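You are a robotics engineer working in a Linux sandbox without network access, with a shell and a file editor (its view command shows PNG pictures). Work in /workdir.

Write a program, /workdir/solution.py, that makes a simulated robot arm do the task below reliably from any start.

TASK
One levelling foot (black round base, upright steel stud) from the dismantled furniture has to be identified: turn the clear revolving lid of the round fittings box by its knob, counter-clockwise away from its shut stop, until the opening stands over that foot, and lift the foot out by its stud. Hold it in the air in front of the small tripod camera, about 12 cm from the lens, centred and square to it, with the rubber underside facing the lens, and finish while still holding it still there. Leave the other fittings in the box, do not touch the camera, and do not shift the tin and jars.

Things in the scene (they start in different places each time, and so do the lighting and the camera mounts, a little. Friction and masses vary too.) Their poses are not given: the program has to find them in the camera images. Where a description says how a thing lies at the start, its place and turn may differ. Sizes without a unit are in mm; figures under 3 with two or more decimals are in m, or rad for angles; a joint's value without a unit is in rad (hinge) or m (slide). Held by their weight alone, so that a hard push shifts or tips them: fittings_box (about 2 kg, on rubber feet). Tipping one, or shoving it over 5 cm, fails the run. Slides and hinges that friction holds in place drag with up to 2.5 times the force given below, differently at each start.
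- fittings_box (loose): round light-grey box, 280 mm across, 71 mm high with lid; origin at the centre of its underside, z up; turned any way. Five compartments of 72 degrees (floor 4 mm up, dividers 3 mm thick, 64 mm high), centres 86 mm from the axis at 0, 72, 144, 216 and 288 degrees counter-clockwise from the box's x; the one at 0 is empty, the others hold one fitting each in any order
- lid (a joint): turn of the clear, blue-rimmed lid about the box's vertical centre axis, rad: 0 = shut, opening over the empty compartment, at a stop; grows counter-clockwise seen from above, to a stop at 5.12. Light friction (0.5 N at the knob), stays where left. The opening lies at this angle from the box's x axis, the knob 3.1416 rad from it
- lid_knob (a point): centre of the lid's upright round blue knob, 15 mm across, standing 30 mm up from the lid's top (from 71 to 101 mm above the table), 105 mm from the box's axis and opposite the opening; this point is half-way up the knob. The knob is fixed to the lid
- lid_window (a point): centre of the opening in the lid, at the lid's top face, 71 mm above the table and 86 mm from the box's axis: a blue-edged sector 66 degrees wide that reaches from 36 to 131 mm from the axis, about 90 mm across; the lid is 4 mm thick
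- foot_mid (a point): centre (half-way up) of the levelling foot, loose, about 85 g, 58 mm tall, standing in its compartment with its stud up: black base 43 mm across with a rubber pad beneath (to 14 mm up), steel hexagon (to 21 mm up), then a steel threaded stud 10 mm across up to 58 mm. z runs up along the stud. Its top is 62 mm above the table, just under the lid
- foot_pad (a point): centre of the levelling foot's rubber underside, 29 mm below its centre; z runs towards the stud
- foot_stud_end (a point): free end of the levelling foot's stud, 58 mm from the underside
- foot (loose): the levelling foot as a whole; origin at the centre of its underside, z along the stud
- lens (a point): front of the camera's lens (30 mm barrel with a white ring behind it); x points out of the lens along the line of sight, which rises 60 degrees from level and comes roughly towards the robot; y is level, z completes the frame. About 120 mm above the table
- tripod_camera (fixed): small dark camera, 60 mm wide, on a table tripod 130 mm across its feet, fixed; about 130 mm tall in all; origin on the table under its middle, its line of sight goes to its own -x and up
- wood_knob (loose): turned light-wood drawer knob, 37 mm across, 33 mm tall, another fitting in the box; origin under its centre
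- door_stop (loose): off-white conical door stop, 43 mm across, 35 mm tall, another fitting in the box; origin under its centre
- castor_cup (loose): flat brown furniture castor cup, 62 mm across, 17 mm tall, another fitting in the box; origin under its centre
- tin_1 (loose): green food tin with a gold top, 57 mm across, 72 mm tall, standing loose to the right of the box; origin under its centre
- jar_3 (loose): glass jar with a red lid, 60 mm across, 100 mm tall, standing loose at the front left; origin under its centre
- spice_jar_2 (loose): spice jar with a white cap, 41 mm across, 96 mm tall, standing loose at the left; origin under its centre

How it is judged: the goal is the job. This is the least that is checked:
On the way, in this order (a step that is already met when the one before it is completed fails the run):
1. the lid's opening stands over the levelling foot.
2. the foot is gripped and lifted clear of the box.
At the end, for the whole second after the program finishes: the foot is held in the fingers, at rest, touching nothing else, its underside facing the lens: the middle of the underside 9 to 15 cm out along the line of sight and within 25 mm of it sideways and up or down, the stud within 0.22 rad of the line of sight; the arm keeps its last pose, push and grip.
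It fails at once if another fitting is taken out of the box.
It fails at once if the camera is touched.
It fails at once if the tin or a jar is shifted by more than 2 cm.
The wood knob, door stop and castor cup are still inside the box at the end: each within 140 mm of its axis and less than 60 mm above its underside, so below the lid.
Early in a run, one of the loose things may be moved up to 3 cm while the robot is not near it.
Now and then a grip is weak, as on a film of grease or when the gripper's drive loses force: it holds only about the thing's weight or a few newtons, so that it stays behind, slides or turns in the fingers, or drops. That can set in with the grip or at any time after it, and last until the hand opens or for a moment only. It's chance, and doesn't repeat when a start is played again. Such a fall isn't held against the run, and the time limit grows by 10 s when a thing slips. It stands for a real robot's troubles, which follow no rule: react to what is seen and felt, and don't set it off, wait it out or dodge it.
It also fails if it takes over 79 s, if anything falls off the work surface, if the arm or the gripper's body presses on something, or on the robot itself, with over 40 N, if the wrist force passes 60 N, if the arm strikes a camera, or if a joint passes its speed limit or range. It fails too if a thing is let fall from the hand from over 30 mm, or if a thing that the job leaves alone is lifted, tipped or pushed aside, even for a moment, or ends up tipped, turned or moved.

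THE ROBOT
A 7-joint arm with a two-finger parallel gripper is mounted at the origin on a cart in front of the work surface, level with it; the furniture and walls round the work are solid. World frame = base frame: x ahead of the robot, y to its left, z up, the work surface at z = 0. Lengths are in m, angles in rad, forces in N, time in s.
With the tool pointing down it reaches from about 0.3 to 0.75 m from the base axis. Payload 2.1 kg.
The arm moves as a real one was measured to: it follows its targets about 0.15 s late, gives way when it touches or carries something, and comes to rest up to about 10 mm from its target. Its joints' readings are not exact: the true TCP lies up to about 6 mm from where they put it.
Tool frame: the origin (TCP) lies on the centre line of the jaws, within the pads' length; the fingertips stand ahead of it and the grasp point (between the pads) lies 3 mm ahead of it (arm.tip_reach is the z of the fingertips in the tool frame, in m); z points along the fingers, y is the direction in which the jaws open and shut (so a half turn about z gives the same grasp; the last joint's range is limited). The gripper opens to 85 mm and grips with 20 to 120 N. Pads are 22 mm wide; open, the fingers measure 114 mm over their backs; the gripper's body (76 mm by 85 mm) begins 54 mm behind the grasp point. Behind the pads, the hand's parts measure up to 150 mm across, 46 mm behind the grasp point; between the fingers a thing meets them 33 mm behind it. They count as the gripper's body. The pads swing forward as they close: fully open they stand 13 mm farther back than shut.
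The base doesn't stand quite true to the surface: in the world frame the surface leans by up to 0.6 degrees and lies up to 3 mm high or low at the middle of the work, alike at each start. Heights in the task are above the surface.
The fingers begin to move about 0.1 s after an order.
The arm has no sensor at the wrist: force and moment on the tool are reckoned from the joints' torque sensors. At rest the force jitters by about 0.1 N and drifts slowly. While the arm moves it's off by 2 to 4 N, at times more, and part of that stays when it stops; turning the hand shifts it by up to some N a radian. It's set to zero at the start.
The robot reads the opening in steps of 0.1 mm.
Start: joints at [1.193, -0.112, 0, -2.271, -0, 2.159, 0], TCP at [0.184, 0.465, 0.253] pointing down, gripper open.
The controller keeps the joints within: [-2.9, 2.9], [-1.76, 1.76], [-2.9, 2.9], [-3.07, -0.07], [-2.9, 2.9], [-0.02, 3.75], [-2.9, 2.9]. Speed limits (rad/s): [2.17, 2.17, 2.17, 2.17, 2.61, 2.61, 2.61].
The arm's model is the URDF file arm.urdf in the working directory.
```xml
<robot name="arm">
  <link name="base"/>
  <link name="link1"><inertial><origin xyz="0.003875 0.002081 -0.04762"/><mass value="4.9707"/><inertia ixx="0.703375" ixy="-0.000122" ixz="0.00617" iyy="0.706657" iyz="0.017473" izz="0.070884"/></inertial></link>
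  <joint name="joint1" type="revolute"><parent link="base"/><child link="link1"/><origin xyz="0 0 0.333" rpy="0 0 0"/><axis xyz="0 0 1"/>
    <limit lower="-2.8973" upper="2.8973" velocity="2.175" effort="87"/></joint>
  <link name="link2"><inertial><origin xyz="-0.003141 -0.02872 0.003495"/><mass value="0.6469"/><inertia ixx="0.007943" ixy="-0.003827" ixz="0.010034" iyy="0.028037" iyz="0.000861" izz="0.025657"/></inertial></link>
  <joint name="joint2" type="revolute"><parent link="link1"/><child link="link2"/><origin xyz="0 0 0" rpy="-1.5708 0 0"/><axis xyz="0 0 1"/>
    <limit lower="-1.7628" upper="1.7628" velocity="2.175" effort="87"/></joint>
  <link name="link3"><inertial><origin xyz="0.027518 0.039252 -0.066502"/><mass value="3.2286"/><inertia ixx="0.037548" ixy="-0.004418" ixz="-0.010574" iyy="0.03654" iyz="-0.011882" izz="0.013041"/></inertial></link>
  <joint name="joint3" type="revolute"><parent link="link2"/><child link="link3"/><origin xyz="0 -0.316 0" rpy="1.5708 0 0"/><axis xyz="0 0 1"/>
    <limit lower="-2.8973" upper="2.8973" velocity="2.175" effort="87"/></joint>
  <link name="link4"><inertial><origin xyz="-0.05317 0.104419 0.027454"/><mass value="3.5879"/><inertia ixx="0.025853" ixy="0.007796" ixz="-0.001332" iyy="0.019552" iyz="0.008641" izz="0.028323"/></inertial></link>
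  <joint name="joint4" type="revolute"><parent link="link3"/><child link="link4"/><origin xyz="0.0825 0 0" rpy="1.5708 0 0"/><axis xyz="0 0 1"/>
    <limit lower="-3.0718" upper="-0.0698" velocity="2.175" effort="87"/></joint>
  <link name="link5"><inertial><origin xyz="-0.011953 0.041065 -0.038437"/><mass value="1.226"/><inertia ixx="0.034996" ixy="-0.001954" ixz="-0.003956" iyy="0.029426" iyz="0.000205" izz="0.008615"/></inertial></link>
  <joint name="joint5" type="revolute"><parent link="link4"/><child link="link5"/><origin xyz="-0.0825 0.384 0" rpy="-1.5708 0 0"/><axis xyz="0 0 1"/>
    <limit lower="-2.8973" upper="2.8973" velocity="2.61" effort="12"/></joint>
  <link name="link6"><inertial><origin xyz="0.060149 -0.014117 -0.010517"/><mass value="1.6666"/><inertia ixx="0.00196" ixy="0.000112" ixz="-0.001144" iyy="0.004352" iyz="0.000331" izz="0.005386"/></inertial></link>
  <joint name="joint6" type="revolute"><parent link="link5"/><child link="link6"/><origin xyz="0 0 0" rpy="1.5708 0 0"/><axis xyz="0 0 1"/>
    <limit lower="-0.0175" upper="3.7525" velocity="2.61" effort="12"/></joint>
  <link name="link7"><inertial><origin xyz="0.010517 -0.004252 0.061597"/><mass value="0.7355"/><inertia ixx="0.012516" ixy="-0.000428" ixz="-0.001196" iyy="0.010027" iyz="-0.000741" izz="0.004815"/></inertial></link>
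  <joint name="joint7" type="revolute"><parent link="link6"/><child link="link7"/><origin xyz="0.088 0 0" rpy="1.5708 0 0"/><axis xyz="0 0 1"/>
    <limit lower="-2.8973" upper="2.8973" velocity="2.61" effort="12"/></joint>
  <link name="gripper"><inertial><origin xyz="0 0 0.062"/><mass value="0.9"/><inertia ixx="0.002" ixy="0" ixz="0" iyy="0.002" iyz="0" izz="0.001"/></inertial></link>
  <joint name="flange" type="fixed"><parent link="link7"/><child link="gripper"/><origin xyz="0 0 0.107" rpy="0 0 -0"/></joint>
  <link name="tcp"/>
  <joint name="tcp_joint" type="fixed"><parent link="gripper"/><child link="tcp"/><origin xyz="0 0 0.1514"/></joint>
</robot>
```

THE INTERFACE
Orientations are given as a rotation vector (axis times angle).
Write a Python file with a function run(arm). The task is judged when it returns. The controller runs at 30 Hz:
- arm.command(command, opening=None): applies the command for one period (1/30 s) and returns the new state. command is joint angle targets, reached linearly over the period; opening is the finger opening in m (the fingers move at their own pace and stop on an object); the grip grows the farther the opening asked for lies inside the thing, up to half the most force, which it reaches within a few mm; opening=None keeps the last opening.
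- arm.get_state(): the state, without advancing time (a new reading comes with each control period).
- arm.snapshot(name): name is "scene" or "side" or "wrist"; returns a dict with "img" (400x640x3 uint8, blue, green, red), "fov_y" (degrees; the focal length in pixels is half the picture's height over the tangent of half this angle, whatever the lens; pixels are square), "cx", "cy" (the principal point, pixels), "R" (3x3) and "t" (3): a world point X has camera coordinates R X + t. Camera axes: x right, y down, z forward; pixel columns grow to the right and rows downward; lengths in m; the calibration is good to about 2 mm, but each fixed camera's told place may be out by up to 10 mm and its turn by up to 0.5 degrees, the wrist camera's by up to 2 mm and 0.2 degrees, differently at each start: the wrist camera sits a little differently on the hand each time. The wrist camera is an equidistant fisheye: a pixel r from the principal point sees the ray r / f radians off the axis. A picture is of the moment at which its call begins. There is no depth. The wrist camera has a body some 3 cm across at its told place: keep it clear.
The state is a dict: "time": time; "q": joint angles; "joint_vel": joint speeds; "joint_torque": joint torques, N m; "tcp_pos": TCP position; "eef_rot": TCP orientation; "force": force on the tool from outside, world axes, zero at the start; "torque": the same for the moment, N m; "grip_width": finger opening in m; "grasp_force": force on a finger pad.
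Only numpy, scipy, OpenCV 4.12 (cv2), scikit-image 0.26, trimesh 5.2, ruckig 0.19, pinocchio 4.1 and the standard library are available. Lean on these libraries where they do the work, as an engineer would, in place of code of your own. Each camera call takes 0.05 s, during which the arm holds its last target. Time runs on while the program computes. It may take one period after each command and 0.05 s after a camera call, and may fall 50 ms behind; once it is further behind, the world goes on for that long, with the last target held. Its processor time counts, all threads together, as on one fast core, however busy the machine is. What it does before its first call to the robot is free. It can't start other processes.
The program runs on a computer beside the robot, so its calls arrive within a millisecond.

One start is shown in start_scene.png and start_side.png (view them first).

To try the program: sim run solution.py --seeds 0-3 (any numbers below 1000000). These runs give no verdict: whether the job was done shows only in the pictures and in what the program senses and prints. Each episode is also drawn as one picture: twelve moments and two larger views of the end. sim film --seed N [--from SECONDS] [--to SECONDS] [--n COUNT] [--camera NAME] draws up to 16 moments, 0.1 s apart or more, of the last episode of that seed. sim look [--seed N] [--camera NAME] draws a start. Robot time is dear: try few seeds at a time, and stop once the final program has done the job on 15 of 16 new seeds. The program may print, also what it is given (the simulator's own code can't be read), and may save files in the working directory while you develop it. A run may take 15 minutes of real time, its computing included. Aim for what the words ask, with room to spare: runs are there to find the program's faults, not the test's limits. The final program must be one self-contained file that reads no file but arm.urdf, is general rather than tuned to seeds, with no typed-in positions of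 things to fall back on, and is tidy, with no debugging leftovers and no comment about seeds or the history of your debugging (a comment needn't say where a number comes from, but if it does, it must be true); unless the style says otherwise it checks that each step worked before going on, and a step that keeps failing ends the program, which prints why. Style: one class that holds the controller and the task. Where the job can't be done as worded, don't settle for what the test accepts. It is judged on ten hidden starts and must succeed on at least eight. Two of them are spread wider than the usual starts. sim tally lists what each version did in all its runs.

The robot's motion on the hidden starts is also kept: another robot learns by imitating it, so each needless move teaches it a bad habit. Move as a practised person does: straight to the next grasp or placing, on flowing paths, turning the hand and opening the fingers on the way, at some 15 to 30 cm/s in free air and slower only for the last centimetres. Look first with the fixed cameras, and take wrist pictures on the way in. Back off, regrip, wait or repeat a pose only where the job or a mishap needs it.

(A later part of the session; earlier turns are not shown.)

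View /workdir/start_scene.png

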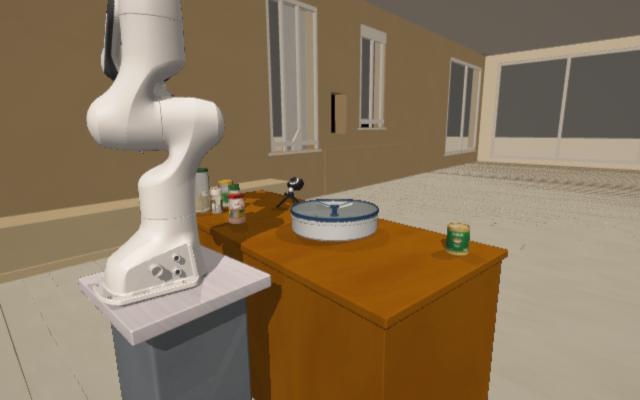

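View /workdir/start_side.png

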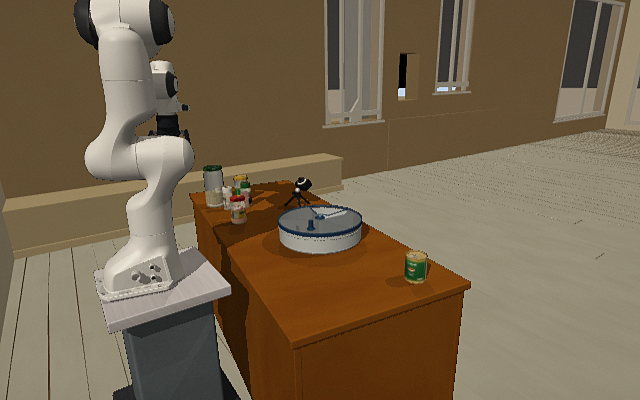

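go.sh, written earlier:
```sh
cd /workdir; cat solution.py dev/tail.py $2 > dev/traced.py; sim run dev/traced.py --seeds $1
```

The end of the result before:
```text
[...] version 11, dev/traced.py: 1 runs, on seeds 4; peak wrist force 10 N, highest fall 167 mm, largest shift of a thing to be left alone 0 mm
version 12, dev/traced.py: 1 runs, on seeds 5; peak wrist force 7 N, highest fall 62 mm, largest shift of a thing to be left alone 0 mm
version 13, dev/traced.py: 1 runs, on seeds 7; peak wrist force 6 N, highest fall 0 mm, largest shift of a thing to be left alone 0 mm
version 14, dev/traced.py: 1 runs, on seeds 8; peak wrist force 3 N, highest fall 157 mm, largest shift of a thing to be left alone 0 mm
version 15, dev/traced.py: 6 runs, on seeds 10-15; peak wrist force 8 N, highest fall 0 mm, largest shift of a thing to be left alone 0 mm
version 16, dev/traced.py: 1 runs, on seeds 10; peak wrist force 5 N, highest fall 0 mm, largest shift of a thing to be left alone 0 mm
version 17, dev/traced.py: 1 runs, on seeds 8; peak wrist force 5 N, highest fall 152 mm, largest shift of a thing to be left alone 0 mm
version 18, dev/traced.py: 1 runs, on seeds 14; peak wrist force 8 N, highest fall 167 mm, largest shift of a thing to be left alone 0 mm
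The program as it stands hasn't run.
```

```bash
cd /workdir && md5sum solution.py && sim run solution.py --seeds 100-103; cat dev/ev.py
```

```text
533412f0b404980718a7fecdcf0f9f85  solution.py
seed 100: ran (14.14 s, 0.06 s of it while the program computed)
  peaks (forces smoothed over 0.04 s; joint_speed as a share of its limit): {'wrist_N': 6.0, 'joint_speed': 0.77}
  printed:
    Done: the foot is held in front of the lens.
seed 101: ran (17.34 s, 0.07 s of it while the program computed)
  peaks (forces smoothed over 0.04 s; joint_speed as a share of its limit): {'wrist_N': 3.14, 'joint_speed': 0.57}
  printed:
    Mishap at 11.2 s: the grip on the foot is failing
    Done: the foot is held in front of the lens.
seed 102: ran (15.18 s, 0.07 s of it while the program computed)
  peaks (forces smoothed over 0.04 s; joint_speed as a share of its limit): {'wrist_N': 6.25, 'joint_speed': 0.76}
  printed:
    Done: the foot is held in front of the lens.
seed 103: ran (15.48 s, 0.08 s of it while the program computed)
  peaks (forces smoothed over 0.04 s; joint_speed as a share of its limit): {'wrist_N': 6.79, 'joint_speed': 0.78}
  printed:
    Done: the foot is held in front of the lens.
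seed 100 drawn, picture: /workdir/pics/film_39_100.png
seed 101 drawn, picture: /workdir/pics/film_39_101.png
seed 102 drawn, picture: /workdir/pics/film_39_102.png
seed 103 drawn, picture: /workdir/pics/film_39_103.png
4 run
import sys;sys.path.insert(0,'.')
from cam import *
import solution as S
T=S.FootInspection.__new__(S.FootInspection);im=[]
for f in sorted(glob.glob('data/run*'))[-int(sys.argv[1]):]:
    L,W,log=pickle.load(open(f,'rb'))
    P=T.grid(np.arange(.2,.85,.01),np.arange(-.65,.65,.01))
    a,b=[T.fit_lid(T.prepare(W[i][3],False,0),P,.071)[0] for i in(0,-2)]
    sh=[l for l in L if l[0]=='show_foot']
    h=[o for t,i,tag,n,o in log if n=='fit_held_foot']
    print(f,'T %.1f'%L[-1][3]['time'],'box moved',((b-a)[:2]*1000).round(),'turn %.2f'%((b-a)[3]%6.283),'min grip %.0f'%min([l[3]['grasp_force'] for l in sh]+[99]),'held',[((o[0]*1000).round().tolist(),round(float(o[1]),2)) for o in h[:1]+h[-1:]])
    w=W[-3][3]['img'];s=W[-2][3]['img']
    im.append(np.hstack([cv2.putText(w[60:340,170:500].copy(),f[-8:-4],(3,15),0,.5,(0,255,0)),cv2.resize(s[110:280,220:420],(300,280))]))
im+=[im[0]*0]*(-len(im)%3);cv2.imwrite('m.png',np.vstack([np.hstack(im[i:i+3]) for i in range(0,len(im),3)]))
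```

View /workdir/pics/film_39_100.png

View /workdir/pics/film_39_101.png

View /workdir/pics/film_39_102.png

View /workdir/pics/film_39_103.png

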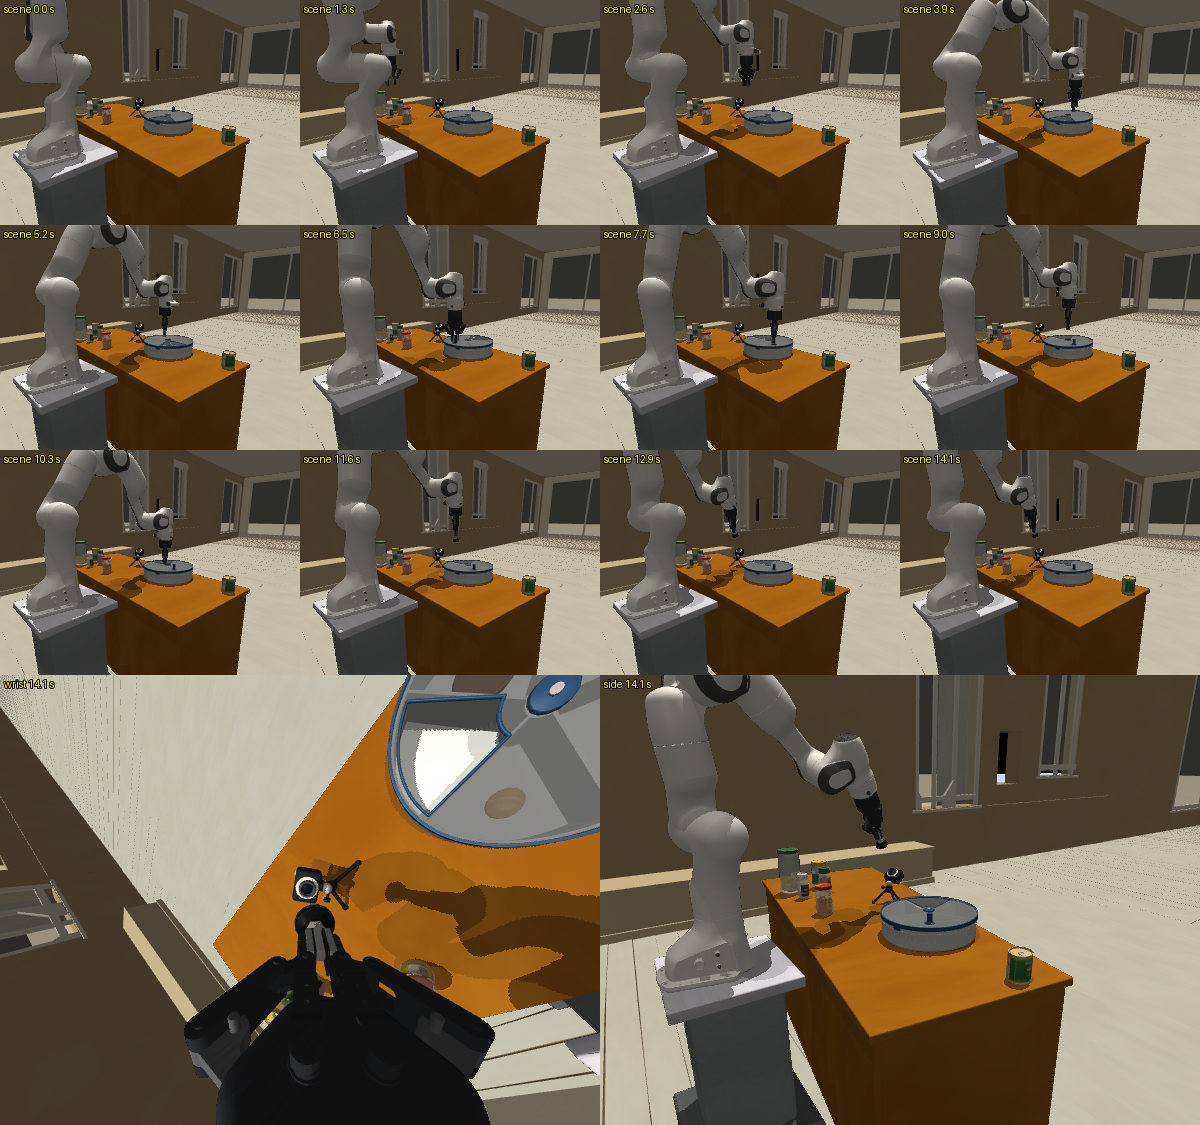

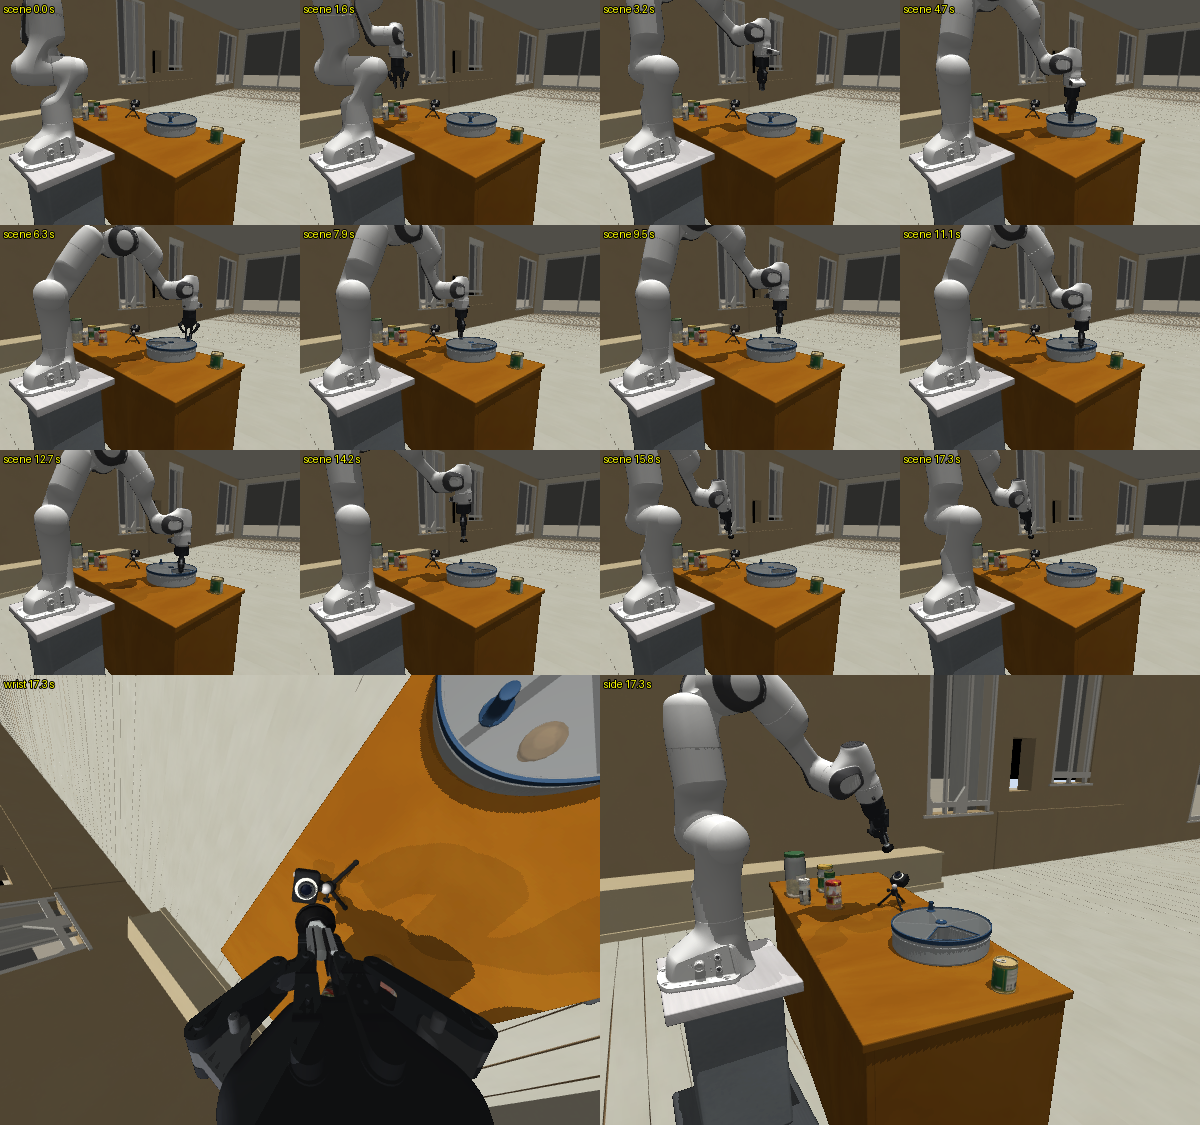

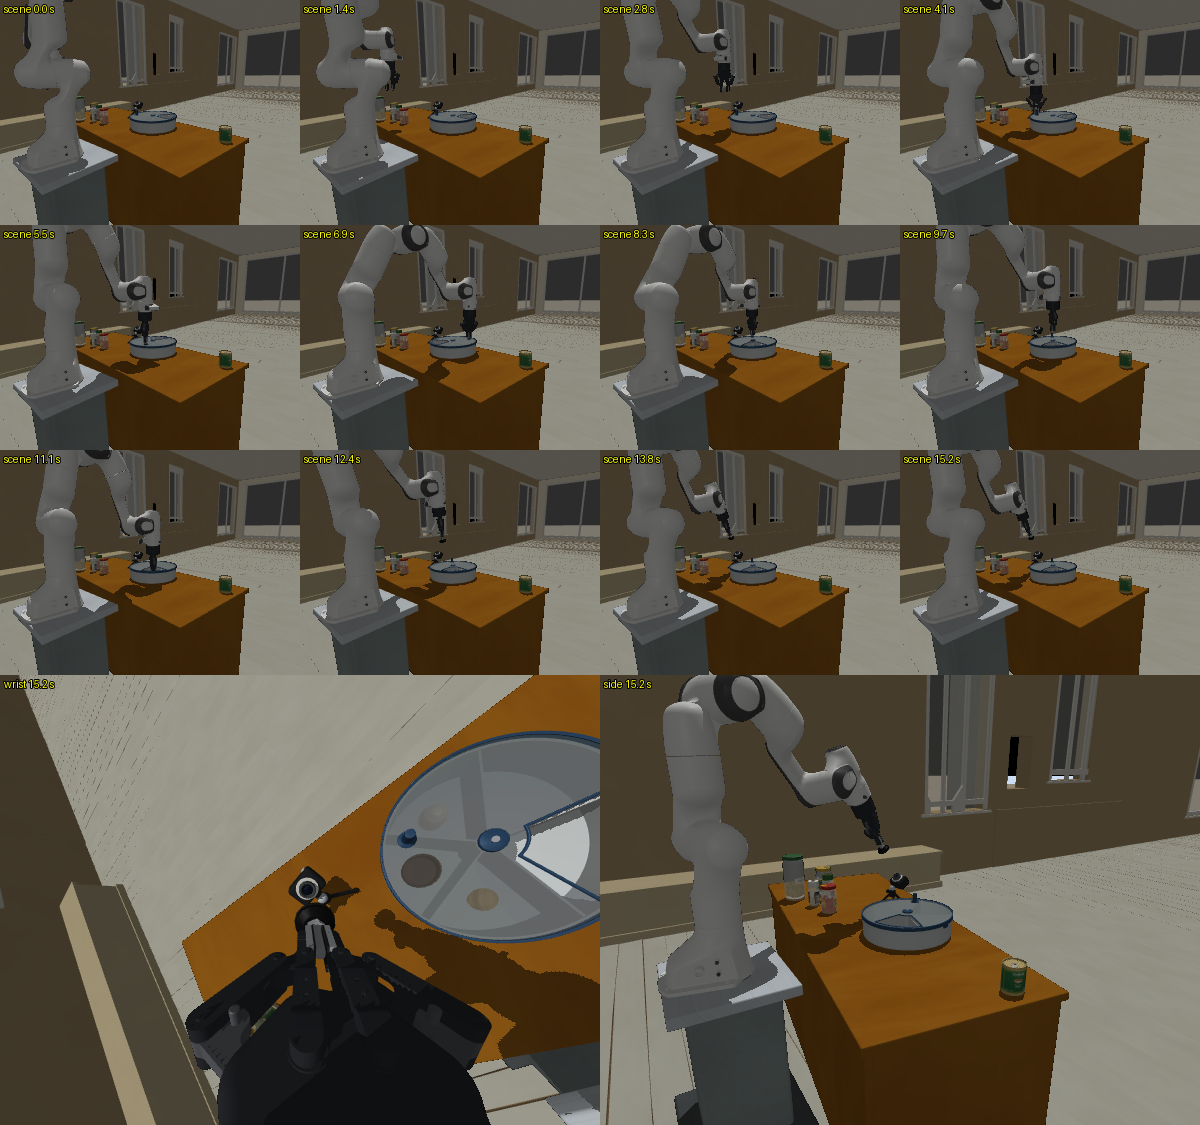

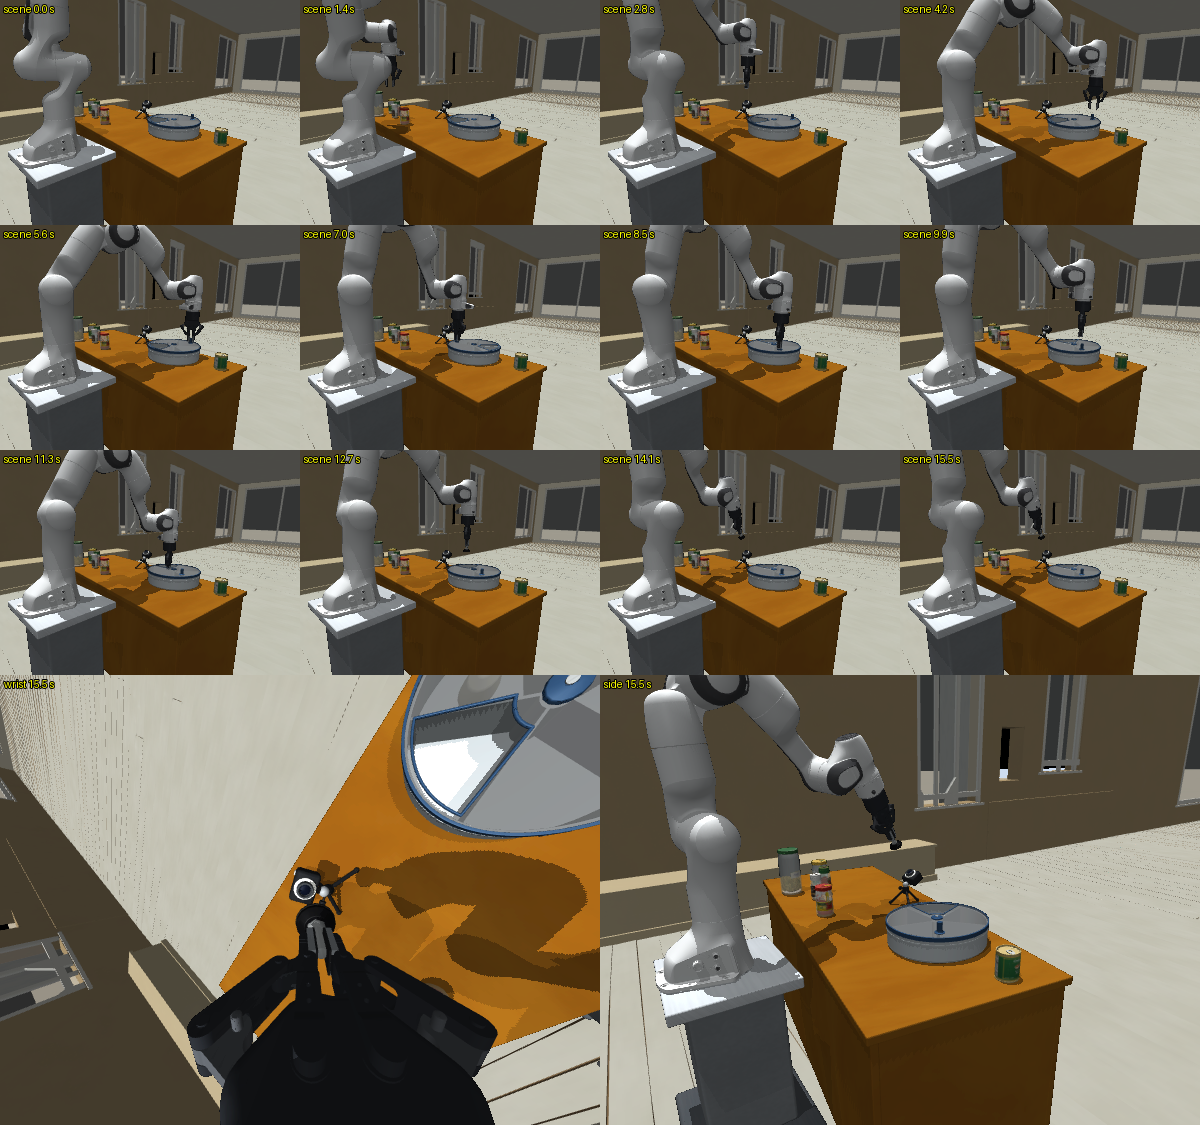

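```bash
cd /workdir && sim run solution.py --seeds 104-107; cat > dev/ends.py <<'E'
import sys,glob,cv2,numpy as np,re
ims=[]
for s in sys.argv[1:]:
    f=sorted(glob.glob(f'pics/film_*_{s}.png'),key=lambda p:int(re.findall(r'\d+',p)[0]))[-1]
    im=cv2.imread(f)[675:].copy()
    ims.append(cv2.putText(cv2.resize(im,None,fx=.75,fy=.75,interpolation=cv2.INTER_AREA),s,(5,40),0,.8,(0,255,0),2))
cv2.imwrite('m.png',np.vstack([np.hstack(ims[i:i+2]) for i in range(0,len(ims),2)]))
E
python dev/ends.py 104 105 106 107
```

```text
seed 104: ran (12.66 s, 0.07 s of it while the program computed)
  peaks (forces smoothed over 0.04 s; joint_speed as a share of its limit): {'wrist_N': 2.94, 'joint_speed': 0.53}
  printed:
    Done: the foot is held in front of the lens.
seed 105: ran (12.38 s)
  peaks (forces smoothed over 0.04 s; joint_speed as a share of its limit): {'wrist_N': 7.49, 'joint_speed': 0.59}
  printed:
    Done: the foot is held in front of the lens.
seed 106: ran (16.87 s, 0.08 s of it while the program computed)
  peaks (forces smoothed over 0.04 s; joint_speed as a share of its limit): {'wrist_N': 7.03, 'joint_speed': 0.72}
  printed:
    Done: the foot is held in front of the lens.
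seed 107: ran (15.7 s, 0.08 s of it while the program computed)
  peaks (forces smoothed over 0.04 s; joint_speed as a share of its limit): {'wrist_N': 2.7, 'joint_speed': 0.62}
  printed:
    Done: the foot is held in front of the lens.
seed 104 drawn, picture: /workdir/pics/film_43_104.png
seed 105 drawn, picture: /workdir/pics/film_43_105.png
seed 106 drawn, picture: /workdir/pics/film_43_106.png
seed 107 drawn, picture: /workdir/pics/film_43_107.png
4 run
```

View /workdir/m.png

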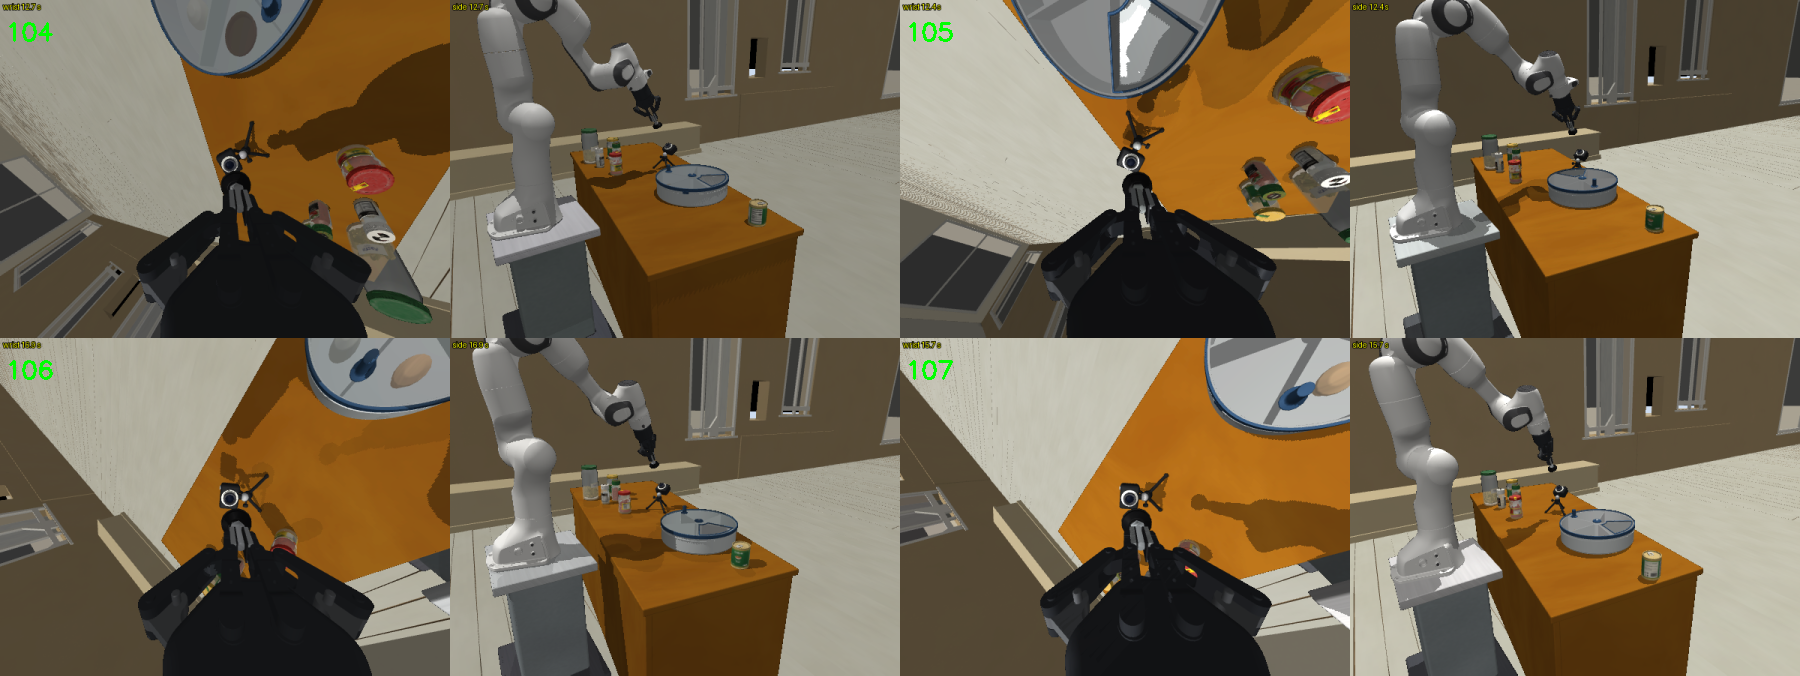

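```bash
cd /workdir && sim run solution.py --seeds 108-111; python dev/ends.py 108 109 110 111
```

```text
seed 108: ran (13.03 s, 0.08 s of it while the program computed)
  peaks (forces smoothed over 0.04 s; joint_speed as a share of its limit): {'wrist_N': 3.52, 'joint_speed': 0.77}
  printed:
    Done: the foot is held in front of the lens.
seed 109: ran (14.26 s, 0.09 s of it while the program computed)
  peaks (forces smoothed over 0.04 s; joint_speed as a share of its limit): {'wrist_N': 6.64, 'joint_speed': 0.78}
  printed:
    Done: the foot is held in front of the lens.
seed 110: ran (24.55 s)
  peaks (forces smoothed over 0.04 s; joint_speed as a share of its limit): {'wrist_N': 7.48, 'joint_speed': 0.63}
  printed:
    Mishap at 10.6 s: the grip on the foot is failing
    Mishap at 15.2 s: the grip on the foot is failing
    Mishap at 18.9 s: the grip on the foot is failing
    Done: the foot is held in front of the lens.
seed 111: ran (13.88 s, 0.08 s of it while the program computed)
  peaks (forces smoothed over 0.04 s; joint_speed as a share of its limit): {'wrist_N': 4.12, 'joint_speed': 0.51}
  printed:
    Done: the foot is held in front of the lens.
seed 108 drawn, picture: /workdir/pics/film_47_108.png
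seed 109 drawn, picture: /workdir/pics/film_47_109.png
seed 110 drawn, picture: /workdir/pics/film_47_110.png
seed 111 drawn, picture: /workdir/pics/film_47_111.png
4 run
```

View /workdir/m.png

```bash
cd /workdir && sim film --seed 110 --from 9 --to 22 --n 16 --camera wrist; sim tally | tail -3
```

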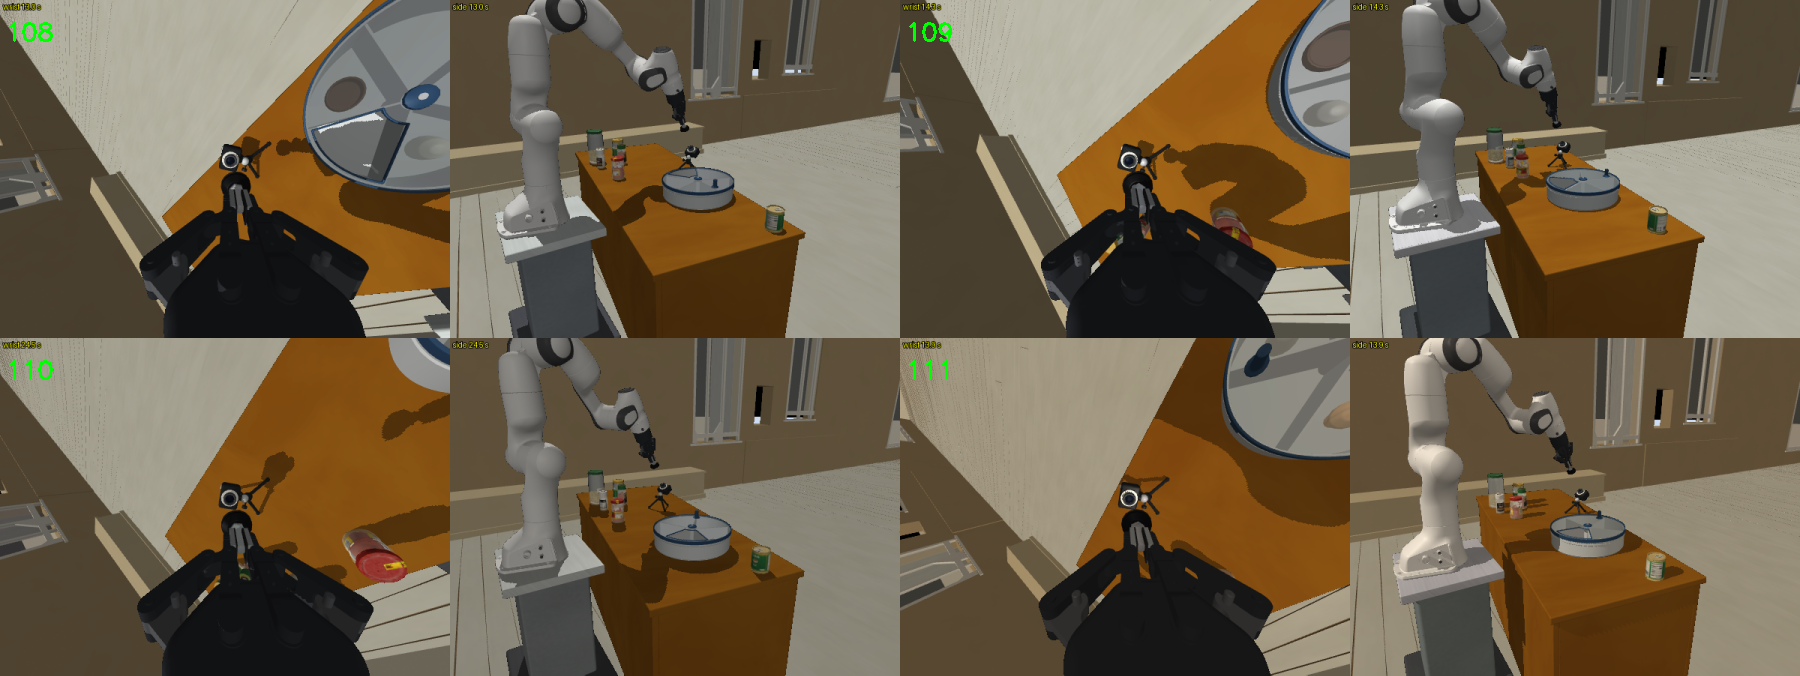

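```text
picture: /workdir/pics/part_2_110.png
version 17, dev/traced.py: 1 runs, on seeds 8; peak wrist force 5 N, highest fall 152 mm, largest shift of a thing to be left alone 0 mm
version 18, dev/traced.py: 1 runs, on seeds 14; peak wrist force 8 N, highest fall 167 mm, largest shift of a thing to be left alone 0 mm
version 19, solution.py as it stands: 12 runs, on seeds 100-111; peak wrist force 8 N, highest fall 0 mm, largest shift of a thing to be left alone 0 mm
```

View /workdir/pics/part_2_110.png

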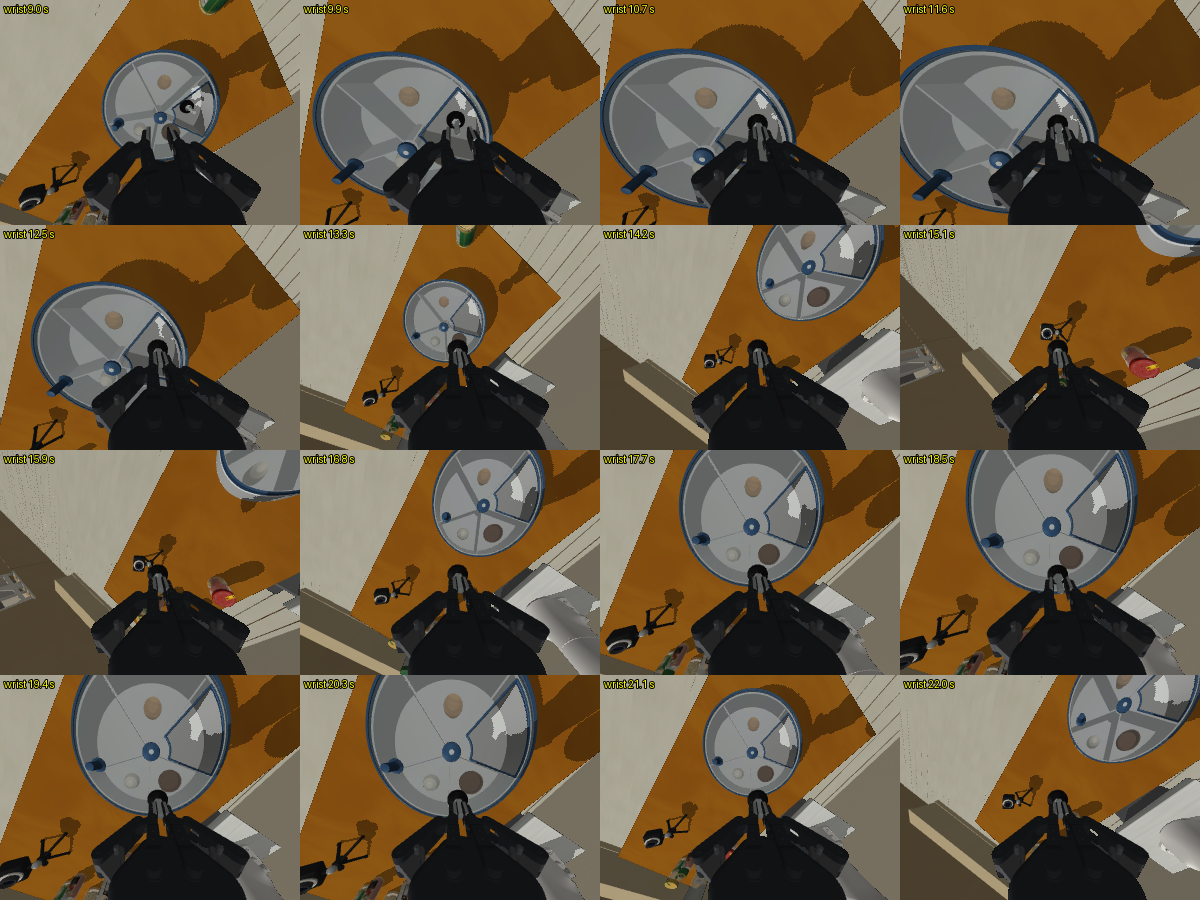

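```bash
cd /workdir && sh dev/go.sh 110; python - <<'E'
import glob,pickle,sys,numpy as np
sys.path.insert(0,'dev')
fs=sorted(glob.glob('data/run*'))
for f in fs[-12:]:
    L,W,log=pickle.load(open(f,'rb'))
    sh=[l[3] for l in L if l[0]=='show_foot']
    g=np.array([s['grasp_force'] for s in sh]);w=np.array([s['grip_width'] for s in sh])
    print(f,len(g),'first',g[:8].round(0),'min',g.min().round(1),'med',np.median(g).round(1),'width',w.min().round(4),w.max().round(4))
L,W,log=pickle.load(open(fs[-1],'rb'))
for t,i,tag,n,o in log:
    if n=='fit_held_foot': print(round(t,1),(o[0]*1000).round(1),round(float(o[1]),2),round(float(o[2]),2))
E
```

```text
seed 110: ran (15.48 s, 0.05 s of it while the program computed)
  peaks (forces smoothed over 0.04 s; joint_speed as a share of its limit): {'wrist_N': 7.37, 'joint_speed': 0.63}
  printed:
    0.00 spot_foot [0.1843 0.4643 0.2531] w 0.08536 F [0. 0. 0.] g 0 q7 0.00
    2.40 turn_lid [0.4299 0.0085 0.253 ] w 0.03003 F [-2.4 -1.1 -0.3] g 0 q7 -0.02
    4.50 sweep [ 0.3886 -0.2067  0.1007] w 0.013640000000000001 F [-6.8  3.2  1.8] g 32 q7 0.77
    7.93 pick_standing [ 0.5589 -0.0959  0.1019] w 0.022000000000000002 F [0.5 3.7 1.1] g 0 q7 -2.53
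    10.13 grip_stud [ 0.4221 -0.2377  0.0572] w 0.03003 F [ 0.3  2.8 -1.4] g 0 q7 -2.61
    10.43 show_foot [ 0.4233 -0.2369  0.0557] w 0.00792 F [ 0.3  2.4 -1.4] g 59 q7 -2.61
    Done: the foot is held in front of the lens.
    14.03 data/run_1799219657555299042.pkl w 0.00792 err [ 0.0007  0.0001 -0.002 ]
seed 110 drawn, picture: /workdir/pics/film_48_110.png
1 run
data/run_1799218729792818925.pkl 84 first [59. 59. 59. 59. 59. 59. 59. 59.] min 59.1 med 59.1 width 0.0079 0.0079
data/run_1799218769418589718.pkl 74 first [59. 59. 59. 59. 59. 59. 59. 59.] min 0.0 med 58.9 width 0.0079 0.0116
data/run_1799218928713442754.pkl 69 first [59. 59. 59. 59. 59. 59. 59. 59.] min 59.0 med 59.2 width 0.0079 0.0079
data/run_1799218931163502267.pkl 85 first [59. 59. 59. 59. 58. 58. 58. 58.] min 42.0 med 42.0 width 0.0078 0.0084
data/run_1799218941502612762.pkl 64 first [59. 59. 58. 58. 58. 58. 58. 58.] min 58.4 med 58.4 width 0.008 0.008
data/run_1799218942661067211.pkl 94 first [59. 59. 59. 59. 59. 59. 22. 15.] min 3.3 med 58.5 width 0.0077 0.0097
data/run_1799218952454994596.pkl 99 first [59. 59. 59. 59. 59. 59. 59. 59.] min 58.6 med 58.6 width 0.0079 0.0079
data/run_1799218965598070666.pkl 136 first [59. 59. 59. 59. 59. 59. 59. 59.] min 58.6 med 58.6 width 0.0079 0.0079
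data/run_1799219297663725978.pkl 69 first [59. 59. 59. 59. 59. 59. 59. 59.] min 59.0 med 59.2 width 0.0079 0.0079
data/run_1799219356834816880.pkl 140 first [59. 59. 59. 59. 59. 59. 59. 59.] min 0.0 med 58.8 width 0.0078 0.0116
data/run_1799219381861460791.pkl 63 first [59. 59. 59. 59. 59. 58. 58. 58.] min 0.0 med 58.4 width 0.0 0.0116
data/run_1799219657555299042.pkl 99 first [59. 59. 59. 59. 59. 59. 59. 59.] min 59.1 med 59.3 width 0.0079 0.0079
11.2 [ 0.6 -0.9 46.5] -0.01 0.56
11.7 [ 0.5 -0.9 46.3] -0.01 0.56
12.2 [ 0.6 -0.9 46.7] -0.01 0.49
12.7 [ 0.3 -0.8 45.5] -0.02 0.56
13.1 [ 0.7 -1.  46.6] -0.01 0.53
13.9 [ 0.4 -1.  46.1] -0.02 0.43
```

```bash
cd /workdir && sim run solution.py --seeds 112-115; python dev/ends.py 112 113 114 115; sim tally | tail -3; md5sum solution.py
```

```text
seed 112: ran (13.09 s, 0.06 s of it while the program computed)
  peaks (forces smoothed over 0.04 s; joint_speed as a share of its limit): {'wrist_N': 3.82, 'joint_speed': 0.68}
  printed:
    Done: the foot is held in front of the lens.
seed 113: ran (17.23 s, 0.08 s of it while the program computed)
  peaks (forces smoothed over 0.04 s; joint_speed as a share of its limit): {'wrist_N': 4.94, 'joint_speed': 0.76}
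  printed:
    Done: the foot is held in front of the lens.
seed 114: ran (17.14 s, 0.07 s of it while the program computed)
  peaks (forces smoothed over 0.04 s; joint_speed as a share of its limit): {'wrist_N': 4.96, 'joint_speed': 0.78}
  printed:
    Done: the foot is held in front of the lens.
seed 115: ran (14.01 s, 0.09 s of it while the program computed)
  peaks (forces smoothed over 0.04 s; joint_speed as a share of its limit): {'wrist_N': 3.73, 'joint_speed': 0.44}
  printed:
    Done: the foot is held in front of the lens.
seed 112 drawn, picture: /workdir/pics/film_52_112.png
seed 113 drawn, picture: /workdir/pics/film_52_113.png
seed 114 drawn, picture: /workdir/pics/film_52_114.png
seed 115 drawn, picture: /workdir/pics/film_52_115.png
4 run
version 18, dev/traced.py: 1 runs, on seeds 14; peak wrist force 8 N, highest fall 167 mm, largest shift of a thing to be left alone 0 mm
version 19, solution.py as it stands: 16 runs, on seeds 100-115; peak wrist force 8 N, highest fall 0 mm, largest shift of a thing to be left alone 0 mm
version 20, dev/traced.py: 1 runs, on seeds 110; peak wrist force 7 N, highest fall 0 mm, largest shift of a thing to be left alone 0 mm
533412f0b404980718a7fecdcf0f9f85  solution.py
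```

View /workdir/m.png

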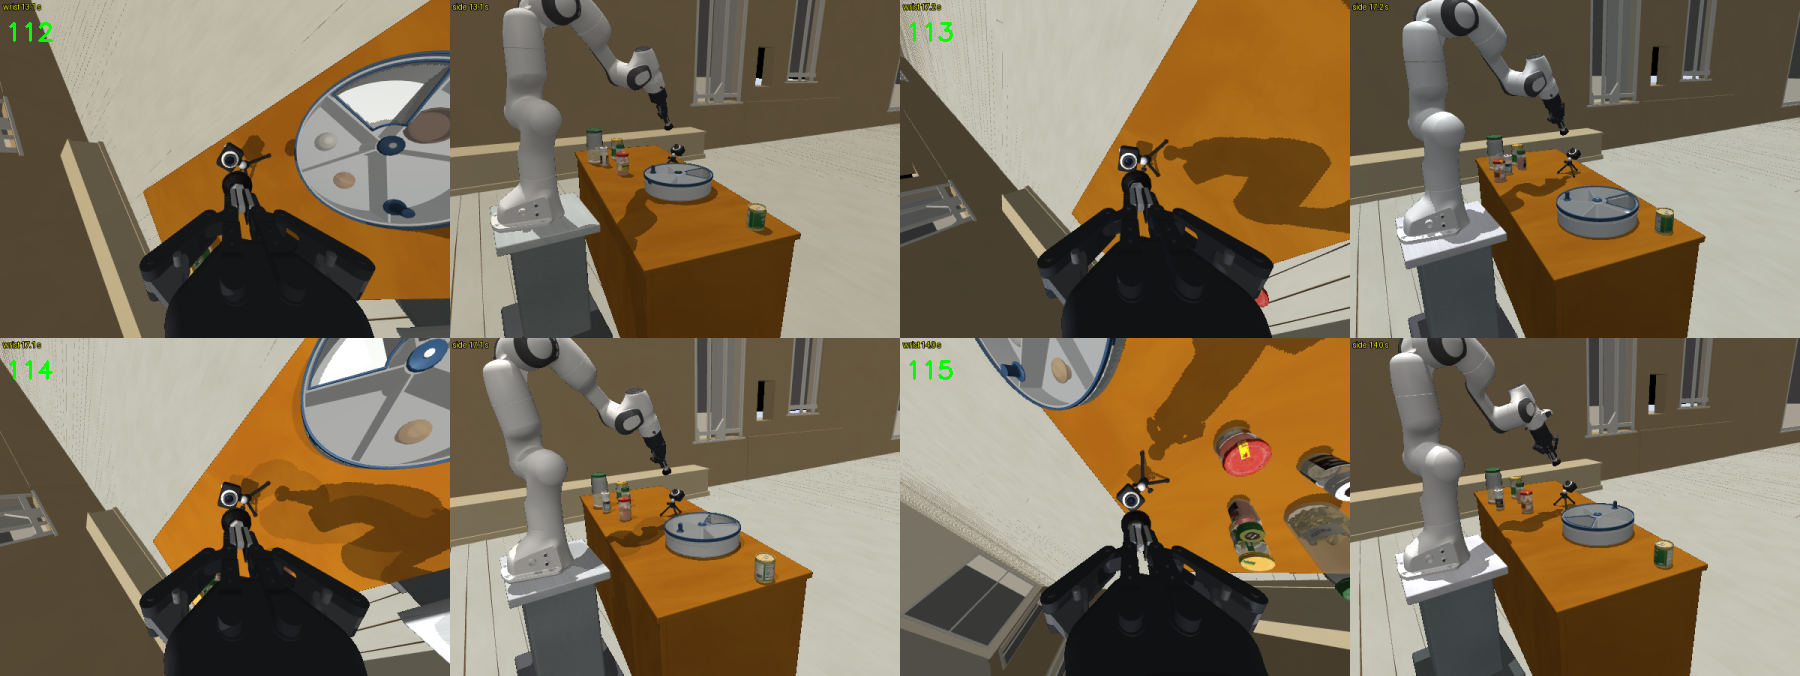

